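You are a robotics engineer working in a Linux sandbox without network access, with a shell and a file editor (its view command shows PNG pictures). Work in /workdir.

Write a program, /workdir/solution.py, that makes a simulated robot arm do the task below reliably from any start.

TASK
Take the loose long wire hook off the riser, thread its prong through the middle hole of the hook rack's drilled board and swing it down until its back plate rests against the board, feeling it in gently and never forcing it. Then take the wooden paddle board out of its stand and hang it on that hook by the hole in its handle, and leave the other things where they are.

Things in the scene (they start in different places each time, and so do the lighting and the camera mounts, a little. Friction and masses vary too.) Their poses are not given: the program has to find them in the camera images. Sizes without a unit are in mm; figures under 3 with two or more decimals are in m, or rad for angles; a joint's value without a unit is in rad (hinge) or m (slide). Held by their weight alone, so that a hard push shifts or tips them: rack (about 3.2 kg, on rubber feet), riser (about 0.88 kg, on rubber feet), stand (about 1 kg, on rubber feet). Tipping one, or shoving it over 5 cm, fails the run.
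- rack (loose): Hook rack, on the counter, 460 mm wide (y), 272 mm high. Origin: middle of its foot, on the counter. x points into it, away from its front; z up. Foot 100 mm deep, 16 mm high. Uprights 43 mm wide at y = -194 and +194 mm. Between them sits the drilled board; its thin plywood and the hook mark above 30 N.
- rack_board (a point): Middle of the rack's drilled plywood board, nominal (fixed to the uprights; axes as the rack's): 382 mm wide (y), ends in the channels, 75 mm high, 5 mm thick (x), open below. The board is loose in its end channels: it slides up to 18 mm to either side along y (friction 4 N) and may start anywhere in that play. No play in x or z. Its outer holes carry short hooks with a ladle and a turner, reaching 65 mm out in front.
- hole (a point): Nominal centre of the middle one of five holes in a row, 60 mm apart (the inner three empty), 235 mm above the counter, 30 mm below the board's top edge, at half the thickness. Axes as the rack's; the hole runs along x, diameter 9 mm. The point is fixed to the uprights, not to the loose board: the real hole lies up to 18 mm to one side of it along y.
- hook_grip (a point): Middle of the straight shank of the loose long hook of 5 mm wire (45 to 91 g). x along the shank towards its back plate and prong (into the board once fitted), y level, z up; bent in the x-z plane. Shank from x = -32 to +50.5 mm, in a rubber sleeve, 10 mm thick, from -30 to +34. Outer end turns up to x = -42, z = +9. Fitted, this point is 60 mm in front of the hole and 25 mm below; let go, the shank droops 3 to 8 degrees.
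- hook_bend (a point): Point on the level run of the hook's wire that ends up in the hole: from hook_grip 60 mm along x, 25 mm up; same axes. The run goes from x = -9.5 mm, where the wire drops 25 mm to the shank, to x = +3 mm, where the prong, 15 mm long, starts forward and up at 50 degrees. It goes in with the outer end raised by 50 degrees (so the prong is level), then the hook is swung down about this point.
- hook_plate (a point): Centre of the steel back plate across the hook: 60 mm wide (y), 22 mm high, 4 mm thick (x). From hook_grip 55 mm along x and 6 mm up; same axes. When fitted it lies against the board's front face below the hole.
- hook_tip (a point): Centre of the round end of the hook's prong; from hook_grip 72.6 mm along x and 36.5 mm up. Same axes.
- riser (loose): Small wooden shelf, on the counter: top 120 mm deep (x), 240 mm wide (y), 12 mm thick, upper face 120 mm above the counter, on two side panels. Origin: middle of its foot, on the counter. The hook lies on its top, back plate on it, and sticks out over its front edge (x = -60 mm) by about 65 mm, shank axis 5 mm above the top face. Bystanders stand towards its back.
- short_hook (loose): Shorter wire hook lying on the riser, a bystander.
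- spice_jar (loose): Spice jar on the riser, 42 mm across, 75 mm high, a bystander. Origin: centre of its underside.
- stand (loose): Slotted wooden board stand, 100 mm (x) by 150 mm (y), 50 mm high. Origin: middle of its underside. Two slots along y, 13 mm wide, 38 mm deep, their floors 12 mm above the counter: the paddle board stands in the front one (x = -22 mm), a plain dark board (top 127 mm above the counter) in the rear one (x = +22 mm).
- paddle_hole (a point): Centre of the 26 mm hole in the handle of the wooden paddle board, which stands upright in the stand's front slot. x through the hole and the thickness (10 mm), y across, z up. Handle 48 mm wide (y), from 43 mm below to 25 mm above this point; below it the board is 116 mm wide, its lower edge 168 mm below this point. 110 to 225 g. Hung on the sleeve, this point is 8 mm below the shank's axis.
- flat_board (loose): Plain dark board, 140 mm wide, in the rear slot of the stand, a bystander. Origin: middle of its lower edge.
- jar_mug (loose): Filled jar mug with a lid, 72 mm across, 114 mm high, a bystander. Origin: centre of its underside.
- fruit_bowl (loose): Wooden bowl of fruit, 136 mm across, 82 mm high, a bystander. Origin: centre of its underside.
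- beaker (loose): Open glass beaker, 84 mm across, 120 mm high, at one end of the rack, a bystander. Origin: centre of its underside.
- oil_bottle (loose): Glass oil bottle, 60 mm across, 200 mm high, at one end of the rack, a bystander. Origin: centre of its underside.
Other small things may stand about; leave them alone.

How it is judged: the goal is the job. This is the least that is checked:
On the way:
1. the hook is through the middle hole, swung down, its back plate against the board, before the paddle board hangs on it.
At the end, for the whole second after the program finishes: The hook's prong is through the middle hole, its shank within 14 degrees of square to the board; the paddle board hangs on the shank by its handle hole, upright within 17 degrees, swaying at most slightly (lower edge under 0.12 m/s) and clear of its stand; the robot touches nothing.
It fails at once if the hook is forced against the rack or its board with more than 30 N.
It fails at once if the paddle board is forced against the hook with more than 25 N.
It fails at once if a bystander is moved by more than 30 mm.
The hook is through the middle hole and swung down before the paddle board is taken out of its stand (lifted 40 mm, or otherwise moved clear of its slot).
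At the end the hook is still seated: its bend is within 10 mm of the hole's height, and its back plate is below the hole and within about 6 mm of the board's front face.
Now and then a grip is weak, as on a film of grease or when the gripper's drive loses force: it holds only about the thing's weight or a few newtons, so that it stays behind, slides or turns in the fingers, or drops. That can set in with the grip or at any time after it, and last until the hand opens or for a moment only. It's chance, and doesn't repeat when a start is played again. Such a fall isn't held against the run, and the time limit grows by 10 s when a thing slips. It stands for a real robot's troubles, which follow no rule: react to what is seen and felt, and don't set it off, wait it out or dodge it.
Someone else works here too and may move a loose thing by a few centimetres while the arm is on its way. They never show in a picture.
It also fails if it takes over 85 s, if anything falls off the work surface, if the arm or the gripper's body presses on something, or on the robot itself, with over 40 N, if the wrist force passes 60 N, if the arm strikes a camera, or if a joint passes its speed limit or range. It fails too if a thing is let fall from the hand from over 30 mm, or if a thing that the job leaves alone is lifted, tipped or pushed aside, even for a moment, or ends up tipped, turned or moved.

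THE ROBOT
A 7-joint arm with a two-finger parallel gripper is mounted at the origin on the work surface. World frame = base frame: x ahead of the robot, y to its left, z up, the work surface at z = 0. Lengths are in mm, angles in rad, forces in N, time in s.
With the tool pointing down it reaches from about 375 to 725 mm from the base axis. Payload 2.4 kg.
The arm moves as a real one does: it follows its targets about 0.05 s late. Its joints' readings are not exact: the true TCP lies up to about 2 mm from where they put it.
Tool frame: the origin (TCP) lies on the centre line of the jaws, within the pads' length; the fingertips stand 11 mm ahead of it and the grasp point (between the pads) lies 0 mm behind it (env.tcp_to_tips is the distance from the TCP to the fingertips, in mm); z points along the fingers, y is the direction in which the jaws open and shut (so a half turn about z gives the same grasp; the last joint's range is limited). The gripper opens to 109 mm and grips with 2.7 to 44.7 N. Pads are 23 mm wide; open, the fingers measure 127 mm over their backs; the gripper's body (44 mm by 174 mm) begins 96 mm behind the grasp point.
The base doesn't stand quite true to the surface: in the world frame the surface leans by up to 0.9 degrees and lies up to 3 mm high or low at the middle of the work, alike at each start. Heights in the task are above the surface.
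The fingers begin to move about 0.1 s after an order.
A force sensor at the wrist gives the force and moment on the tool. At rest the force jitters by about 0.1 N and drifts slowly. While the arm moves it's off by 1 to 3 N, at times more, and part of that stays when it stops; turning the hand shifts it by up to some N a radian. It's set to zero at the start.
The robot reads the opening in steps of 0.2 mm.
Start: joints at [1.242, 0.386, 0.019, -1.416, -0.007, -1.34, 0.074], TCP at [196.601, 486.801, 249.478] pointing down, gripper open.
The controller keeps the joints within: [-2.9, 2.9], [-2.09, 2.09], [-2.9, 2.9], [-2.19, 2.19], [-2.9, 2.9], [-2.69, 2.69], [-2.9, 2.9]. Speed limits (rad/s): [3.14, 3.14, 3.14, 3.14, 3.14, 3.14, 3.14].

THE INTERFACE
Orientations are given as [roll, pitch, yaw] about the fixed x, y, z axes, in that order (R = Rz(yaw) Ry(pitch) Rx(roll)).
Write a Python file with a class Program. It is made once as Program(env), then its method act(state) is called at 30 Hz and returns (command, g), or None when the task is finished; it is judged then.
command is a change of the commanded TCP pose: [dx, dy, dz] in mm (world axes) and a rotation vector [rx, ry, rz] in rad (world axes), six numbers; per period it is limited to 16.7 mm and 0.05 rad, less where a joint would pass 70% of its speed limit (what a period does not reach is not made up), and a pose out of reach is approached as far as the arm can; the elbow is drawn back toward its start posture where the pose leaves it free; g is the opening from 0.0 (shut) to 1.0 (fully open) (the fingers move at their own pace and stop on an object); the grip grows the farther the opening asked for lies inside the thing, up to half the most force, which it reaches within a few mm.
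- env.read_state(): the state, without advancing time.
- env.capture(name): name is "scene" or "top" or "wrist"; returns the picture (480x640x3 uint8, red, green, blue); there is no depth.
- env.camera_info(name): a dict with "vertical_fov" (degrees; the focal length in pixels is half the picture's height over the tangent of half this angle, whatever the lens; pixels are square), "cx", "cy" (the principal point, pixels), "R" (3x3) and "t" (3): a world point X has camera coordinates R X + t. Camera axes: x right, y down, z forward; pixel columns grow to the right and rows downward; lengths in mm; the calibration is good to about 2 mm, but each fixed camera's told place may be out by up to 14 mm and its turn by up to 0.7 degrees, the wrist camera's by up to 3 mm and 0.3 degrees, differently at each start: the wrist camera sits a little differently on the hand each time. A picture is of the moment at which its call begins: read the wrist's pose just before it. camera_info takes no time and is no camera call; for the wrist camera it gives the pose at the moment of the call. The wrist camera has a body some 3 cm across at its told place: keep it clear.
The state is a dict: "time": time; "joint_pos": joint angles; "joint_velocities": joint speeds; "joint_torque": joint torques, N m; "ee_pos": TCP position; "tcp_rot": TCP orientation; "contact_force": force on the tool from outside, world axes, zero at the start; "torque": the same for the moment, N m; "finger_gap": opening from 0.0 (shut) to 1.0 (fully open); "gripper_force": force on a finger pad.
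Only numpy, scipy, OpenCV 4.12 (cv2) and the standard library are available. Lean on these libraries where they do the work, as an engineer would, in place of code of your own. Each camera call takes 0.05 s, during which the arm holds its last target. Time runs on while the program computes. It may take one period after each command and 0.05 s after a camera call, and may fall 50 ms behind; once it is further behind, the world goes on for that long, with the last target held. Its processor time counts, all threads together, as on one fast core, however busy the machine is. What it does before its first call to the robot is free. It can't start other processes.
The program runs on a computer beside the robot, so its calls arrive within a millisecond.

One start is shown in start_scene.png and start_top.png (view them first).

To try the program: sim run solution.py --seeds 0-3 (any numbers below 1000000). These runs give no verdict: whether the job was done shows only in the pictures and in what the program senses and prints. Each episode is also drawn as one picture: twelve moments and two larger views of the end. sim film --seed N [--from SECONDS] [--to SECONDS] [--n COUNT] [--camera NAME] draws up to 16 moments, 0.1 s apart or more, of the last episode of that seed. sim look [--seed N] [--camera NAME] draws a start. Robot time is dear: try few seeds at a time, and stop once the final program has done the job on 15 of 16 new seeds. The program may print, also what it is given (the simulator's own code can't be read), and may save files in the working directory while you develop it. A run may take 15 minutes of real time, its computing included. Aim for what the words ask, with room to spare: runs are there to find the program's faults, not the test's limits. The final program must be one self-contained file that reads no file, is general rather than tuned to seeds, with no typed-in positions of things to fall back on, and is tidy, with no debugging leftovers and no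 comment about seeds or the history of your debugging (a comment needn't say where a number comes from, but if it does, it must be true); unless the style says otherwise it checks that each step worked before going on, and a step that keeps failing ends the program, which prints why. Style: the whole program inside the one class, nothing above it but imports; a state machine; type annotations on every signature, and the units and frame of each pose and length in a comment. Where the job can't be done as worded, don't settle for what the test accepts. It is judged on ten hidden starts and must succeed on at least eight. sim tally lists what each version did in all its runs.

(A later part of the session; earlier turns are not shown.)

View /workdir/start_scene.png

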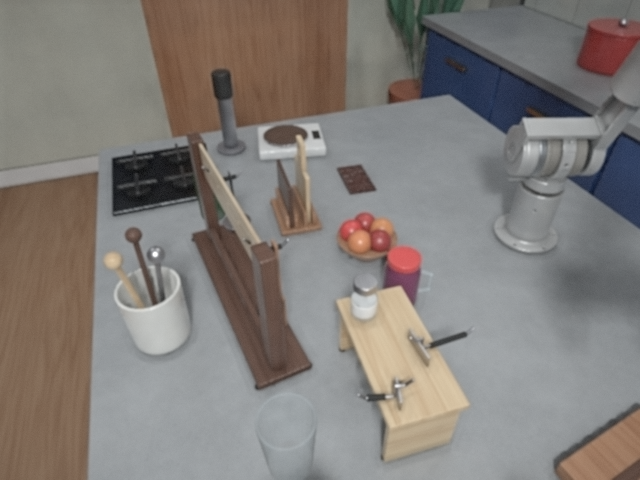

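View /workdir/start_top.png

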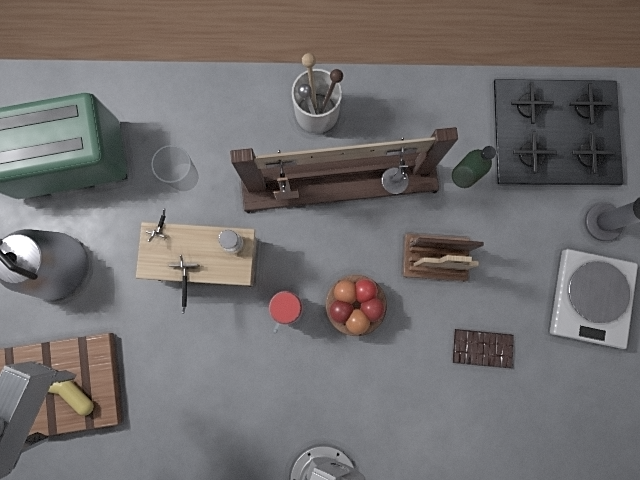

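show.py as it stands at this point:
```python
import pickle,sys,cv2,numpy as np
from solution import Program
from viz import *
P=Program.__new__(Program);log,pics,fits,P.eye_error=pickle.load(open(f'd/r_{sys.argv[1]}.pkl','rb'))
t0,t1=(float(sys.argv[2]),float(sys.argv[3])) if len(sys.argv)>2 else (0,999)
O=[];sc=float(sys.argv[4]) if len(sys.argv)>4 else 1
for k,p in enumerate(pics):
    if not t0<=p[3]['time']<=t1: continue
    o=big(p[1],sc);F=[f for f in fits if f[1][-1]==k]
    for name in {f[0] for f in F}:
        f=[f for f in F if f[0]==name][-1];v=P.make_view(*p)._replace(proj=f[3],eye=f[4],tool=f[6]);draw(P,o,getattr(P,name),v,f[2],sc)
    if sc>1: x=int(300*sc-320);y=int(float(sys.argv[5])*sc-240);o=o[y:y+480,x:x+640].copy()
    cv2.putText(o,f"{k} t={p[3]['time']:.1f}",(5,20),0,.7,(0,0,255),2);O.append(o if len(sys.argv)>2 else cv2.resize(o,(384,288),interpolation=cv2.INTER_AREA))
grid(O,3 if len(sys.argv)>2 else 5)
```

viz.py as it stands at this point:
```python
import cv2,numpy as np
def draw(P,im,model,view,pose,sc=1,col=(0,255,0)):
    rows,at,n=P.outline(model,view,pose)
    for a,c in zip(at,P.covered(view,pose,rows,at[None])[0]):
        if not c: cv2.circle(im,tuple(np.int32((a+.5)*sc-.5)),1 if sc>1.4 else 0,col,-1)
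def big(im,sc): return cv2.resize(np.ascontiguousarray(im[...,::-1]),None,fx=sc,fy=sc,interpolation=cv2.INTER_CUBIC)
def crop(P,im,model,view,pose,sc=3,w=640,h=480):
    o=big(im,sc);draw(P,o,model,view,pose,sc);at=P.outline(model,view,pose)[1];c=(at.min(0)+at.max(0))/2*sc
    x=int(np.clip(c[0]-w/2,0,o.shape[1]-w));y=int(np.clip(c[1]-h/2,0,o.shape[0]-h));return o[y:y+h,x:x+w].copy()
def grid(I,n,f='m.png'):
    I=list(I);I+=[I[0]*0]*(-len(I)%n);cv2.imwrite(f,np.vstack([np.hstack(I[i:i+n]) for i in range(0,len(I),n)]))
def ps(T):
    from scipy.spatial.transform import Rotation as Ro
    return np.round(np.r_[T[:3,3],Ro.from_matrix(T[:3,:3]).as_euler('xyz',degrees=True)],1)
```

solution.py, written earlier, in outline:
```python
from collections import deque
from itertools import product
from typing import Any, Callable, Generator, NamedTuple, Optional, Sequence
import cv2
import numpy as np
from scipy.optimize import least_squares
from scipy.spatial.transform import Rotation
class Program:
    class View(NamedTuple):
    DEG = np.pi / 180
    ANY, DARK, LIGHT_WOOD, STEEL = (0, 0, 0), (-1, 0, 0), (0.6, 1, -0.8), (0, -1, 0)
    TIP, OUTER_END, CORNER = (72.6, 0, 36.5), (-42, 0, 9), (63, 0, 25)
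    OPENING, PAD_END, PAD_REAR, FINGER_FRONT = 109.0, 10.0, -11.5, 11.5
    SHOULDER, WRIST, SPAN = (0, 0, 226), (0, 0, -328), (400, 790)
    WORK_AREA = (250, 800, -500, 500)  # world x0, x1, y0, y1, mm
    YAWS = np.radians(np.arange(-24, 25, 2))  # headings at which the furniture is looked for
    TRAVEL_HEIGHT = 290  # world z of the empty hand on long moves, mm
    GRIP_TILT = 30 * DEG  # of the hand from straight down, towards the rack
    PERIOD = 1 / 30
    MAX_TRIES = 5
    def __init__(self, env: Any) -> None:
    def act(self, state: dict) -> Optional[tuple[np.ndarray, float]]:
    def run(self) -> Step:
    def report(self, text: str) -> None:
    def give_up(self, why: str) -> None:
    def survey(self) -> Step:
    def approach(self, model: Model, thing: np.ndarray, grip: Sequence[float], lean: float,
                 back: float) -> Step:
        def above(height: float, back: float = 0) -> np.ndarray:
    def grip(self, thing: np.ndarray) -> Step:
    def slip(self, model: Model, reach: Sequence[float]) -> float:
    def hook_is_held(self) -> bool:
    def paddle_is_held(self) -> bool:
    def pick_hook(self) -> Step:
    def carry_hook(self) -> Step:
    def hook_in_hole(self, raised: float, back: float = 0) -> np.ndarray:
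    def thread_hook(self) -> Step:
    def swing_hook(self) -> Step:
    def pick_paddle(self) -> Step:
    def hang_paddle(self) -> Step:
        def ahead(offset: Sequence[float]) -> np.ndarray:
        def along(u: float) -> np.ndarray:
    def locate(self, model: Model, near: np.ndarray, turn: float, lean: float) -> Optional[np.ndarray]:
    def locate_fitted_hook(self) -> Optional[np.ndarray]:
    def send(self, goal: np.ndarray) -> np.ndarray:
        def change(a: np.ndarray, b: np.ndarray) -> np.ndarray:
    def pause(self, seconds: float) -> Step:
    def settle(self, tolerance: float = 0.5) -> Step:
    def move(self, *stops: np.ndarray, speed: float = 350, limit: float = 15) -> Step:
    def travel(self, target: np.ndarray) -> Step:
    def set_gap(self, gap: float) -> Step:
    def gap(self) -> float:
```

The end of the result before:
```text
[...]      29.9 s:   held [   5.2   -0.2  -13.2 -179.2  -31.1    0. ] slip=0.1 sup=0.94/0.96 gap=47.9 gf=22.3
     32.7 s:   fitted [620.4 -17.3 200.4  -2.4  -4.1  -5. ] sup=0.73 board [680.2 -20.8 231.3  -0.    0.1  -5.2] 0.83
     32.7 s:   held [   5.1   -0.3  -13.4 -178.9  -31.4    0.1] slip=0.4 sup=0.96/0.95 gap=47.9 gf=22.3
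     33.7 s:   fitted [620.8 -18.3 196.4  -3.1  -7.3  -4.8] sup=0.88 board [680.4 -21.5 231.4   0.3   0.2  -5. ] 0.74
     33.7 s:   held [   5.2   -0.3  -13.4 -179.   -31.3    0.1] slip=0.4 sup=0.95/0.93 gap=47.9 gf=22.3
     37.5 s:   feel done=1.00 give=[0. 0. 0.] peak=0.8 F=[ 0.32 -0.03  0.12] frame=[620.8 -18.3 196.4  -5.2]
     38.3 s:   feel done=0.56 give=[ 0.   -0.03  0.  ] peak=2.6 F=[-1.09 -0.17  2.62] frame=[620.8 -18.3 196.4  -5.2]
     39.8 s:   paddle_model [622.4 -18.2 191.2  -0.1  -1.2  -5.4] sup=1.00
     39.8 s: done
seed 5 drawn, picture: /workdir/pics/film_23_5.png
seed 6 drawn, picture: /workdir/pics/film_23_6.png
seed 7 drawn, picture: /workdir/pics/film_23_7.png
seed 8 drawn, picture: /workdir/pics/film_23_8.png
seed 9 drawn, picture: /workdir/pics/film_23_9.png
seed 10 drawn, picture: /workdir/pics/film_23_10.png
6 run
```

```bash
cd /workdir; cat > gf.py <<'E'
import pickle,sys,numpy as np
for k in sys.argv[1:]:
    log=pickle.load(open(f'd/r_{k}.pkl','rb'))[0];o=[];last=0
    for st,g,F,op in log:
        f=st['gripper_force']
        if abs(f-last)>.5: o.append(f"{st['time']:.2f}:{f:.1f}/{st['finger_gap']*109:.1f}");last=f
    print(k,' '.join(o))
E
python3 gf.py 67224 274148 261878 141213 348040; python3 show.py 67224 6 9; cp m.png a.png; python3 show.py 274148 8.5 13; cp m.png b.png; python3 show.py 261878 7.5 13;python3 -c "
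import cv2,numpy as np
cv2.imwrite('m.png',np.vstack([cv2.imread(f) for f in ('a.png','b.png')]+[cv2.imread('m.png')]))"; sim tally
```

View /workdir/m.png

```text
67224 7.23:22.4/9.4 7.43:9.4/9.6 7.47:2.9/9.9 7.50:1.8/9.9
274148 8.35:22.4/9.4 9.02:8.3/9.6 9.10:5.7/9.9 9.33:22.4/9.4
261878 7.32:22.4/9.4 10.27:7.2/9.6 10.30:22.4/9.4
141213 8.32:22.4/9.4 22.27:0.0/11.0 29.27:22.4/47.9 38.47:0.0/49.5
348040 6.60:22.4/9.4 21.78:0.0/11.2
version 1, p0.py: 1 runs, on seeds 0; peak wrist force 0 N, highest fall 0 mm, largest shift of a thing to be left alone 0 mm
version 2, p1.py: 1 runs, on seeds 0; peak wrist force 2 N, highest fall 0 mm, largest shift of a thing to be left alone 0 mm
version 3, p2.py: 10 runs, on seeds 1-10; peak wrist force 0 N, highest fall 0 mm, largest shift of a thing to be left alone 0 mm
version 4, dev.py: 5 runs, on seeds 0-4; peak wrist force 8 N, highest fall 1 mm, largest shift of a thing to be left alone 0 mm
version 5, dev.py: 6 runs, on seeds 5-10; peak wrist force 6 N, highest fall 0 mm, largest shift of a thing to be left alone 0 mm
The program as it stands hasn't run.
```

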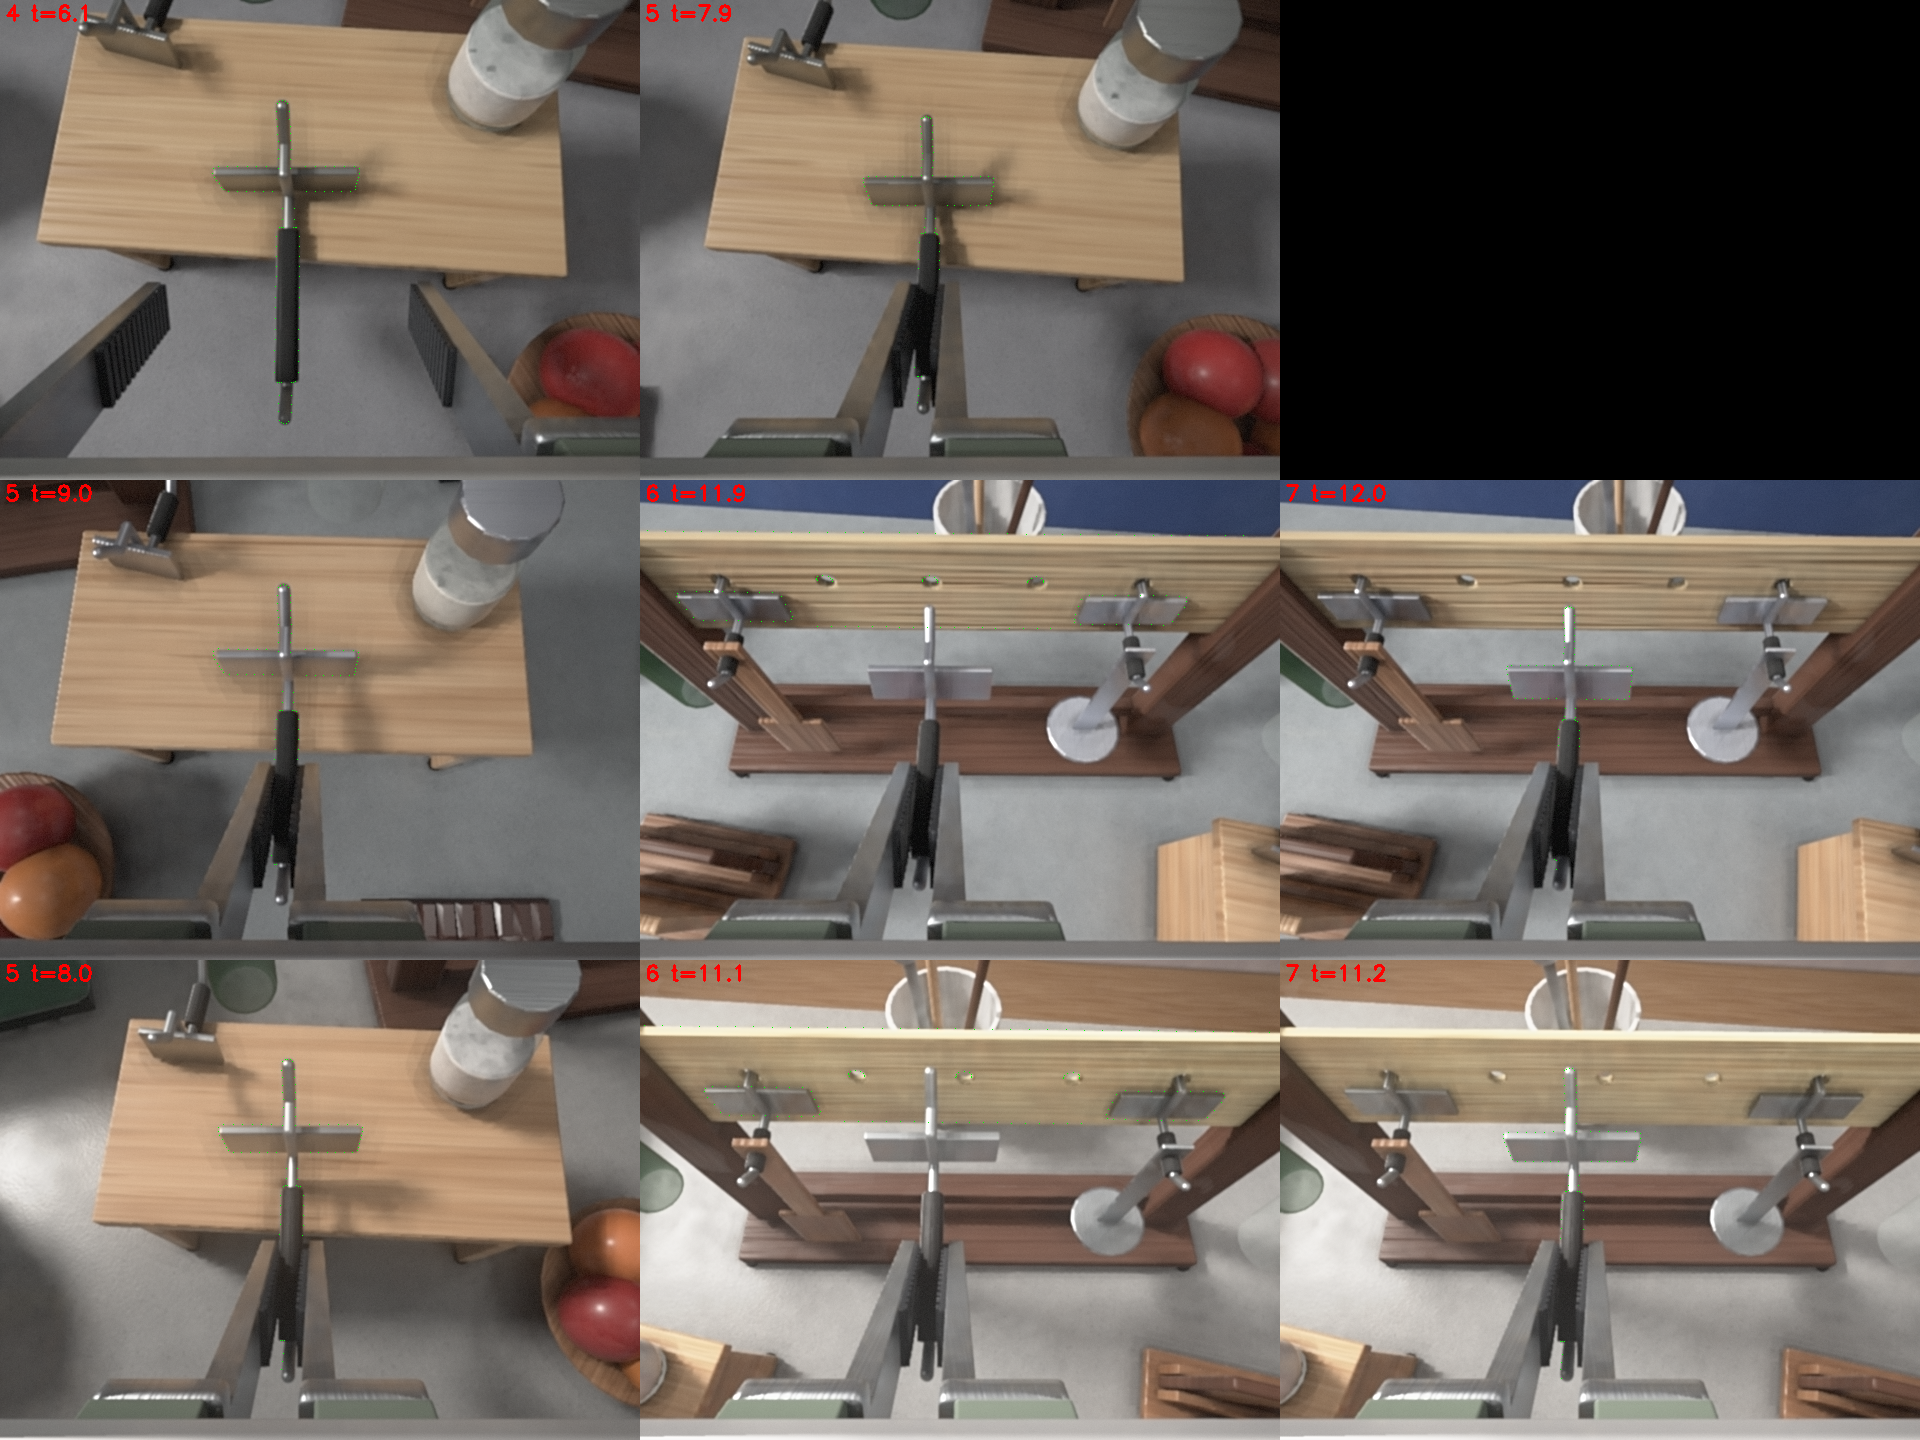

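```bash
cd /workdir; cat > t4.py <<'E'
import pickle,glob,cv2,numpy as np
from solution import Program
from viz import *
np.set_printoptions(precision=2,suppress=True,linewidth=170)
P=Program.__new__(Program);E=[];O=[]
def riser(eye): 
    return np.vstack([P.line((-60,-118,0),(-60,118,0),(-1,0,0),30,P.LIGHT_WOOD),P.line((60,-118,0),(60,118,0),(1,0,0),20,P.LIGHT_WOOD)]+[P.line((-58,s*120,0),(58,s*120,0),(0,s,0),20,P.LIGHT_WOOD) for s in (-1,1)])
for f in glob.glob('d/r_*'):
    log,pics,fits,P.eye_error=pickle.load(open(f,'rb'));E.append(P.eye_error)
    h=[x for x in fits if x[0]=='hook_model' and x[1][-1]==3][-1][2];v=P.make_view(*pics[3])
    r,s=P.find(riser,v,P.level(h)@P.pose((81,0,-5)),(21,45,0,0,0,.24),(3,3,1,1,1,.03),(20,20,.5,.005,.005,.2))
    print(P.eye_error,ps(np.linalg.inv(r)@h),round(s,2),ps(np.linalg.inv(r)@np.linalg.inv(np.eye(4))@P.spot_riser(P.make_view(*pics[1]))))
print(np.mean(E,0),np.std(E,0))
E
python3 t4.py
```

```text
[0.94 1.2  0.95] [-80.7  22.7   5.   -0.1  -0.4   3.2] 0.91 [-4.4  3.9  2.9 -0.2 -0.3 -2.6]
[-0.37 -0.14  2.48] [-82.2   2.6   5.7  -0.1  -0.6   3.8] 0.86 [-2.7 -4.6  4.1  0.2 -0.6 -0.8]
[ 1.03 -1.77  3.09] [-81.2 -12.5   4.7   0.2  -1.5   0.6] 0.88 [ 4.3  2.   2.3 -0.3 -0.2 -0.6]
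[-2.76 -1.58  0.36] [-81.   21.6   5.4   0.   -0.6  -0.1] 0.91 [-5.2  6.1  2.4 -0.1 -0.6  0.3]
[-0.15  0.38  2.62] [-80.6  -0.7   4.8  -0.2  -0.6   1.2] 0.85 [ 0.3 -3.6  2.5 -0.2 -0.3 -0.8]
[ 1.26 -1.2   1.59] [-82.2   8.6   5.5   0.4  -0.6   2.6] 0.85 [12.9  5.4  4.4  0.  -0.5  0.6]
[0.38 1.25 2.38] [-83.9   3.5   5.1   0.6  -1.4  -1.1] 0.9 [-9.8 16.1  4.1  0.1 -0.6 -0.5]
[-1.02 -0.96 -0.46] [-80.3  -8.6   5.9   0.5   0.3   6. ] 0.88 [-13.5   9.7   1.6  -0.   -0.3   1.8]
[-0.64 -1.65  4.47] [-79.3  22.9   4.9  -0.1  -0.2  -4.1] 0.82 [-2.8 -6.9  4.8  0.1  0.2  1.2]
[-0.77 -2.03  2.63] [-80.8  16.    5.7  -0.4  -0.5   2.5] 0.88 [13.1  6.5  4.4 -0.1 -0.6  0.4]
[-0.81 -0.94  3.27] [-81.3  25.    5.2   0.5   0.6   2.3] 0.86 [ 0.2 -5.7  2.3 -0.1 -0.2  0.4]
[-0.27 -0.68  2.13] [1.1  1.12 1.34]
```

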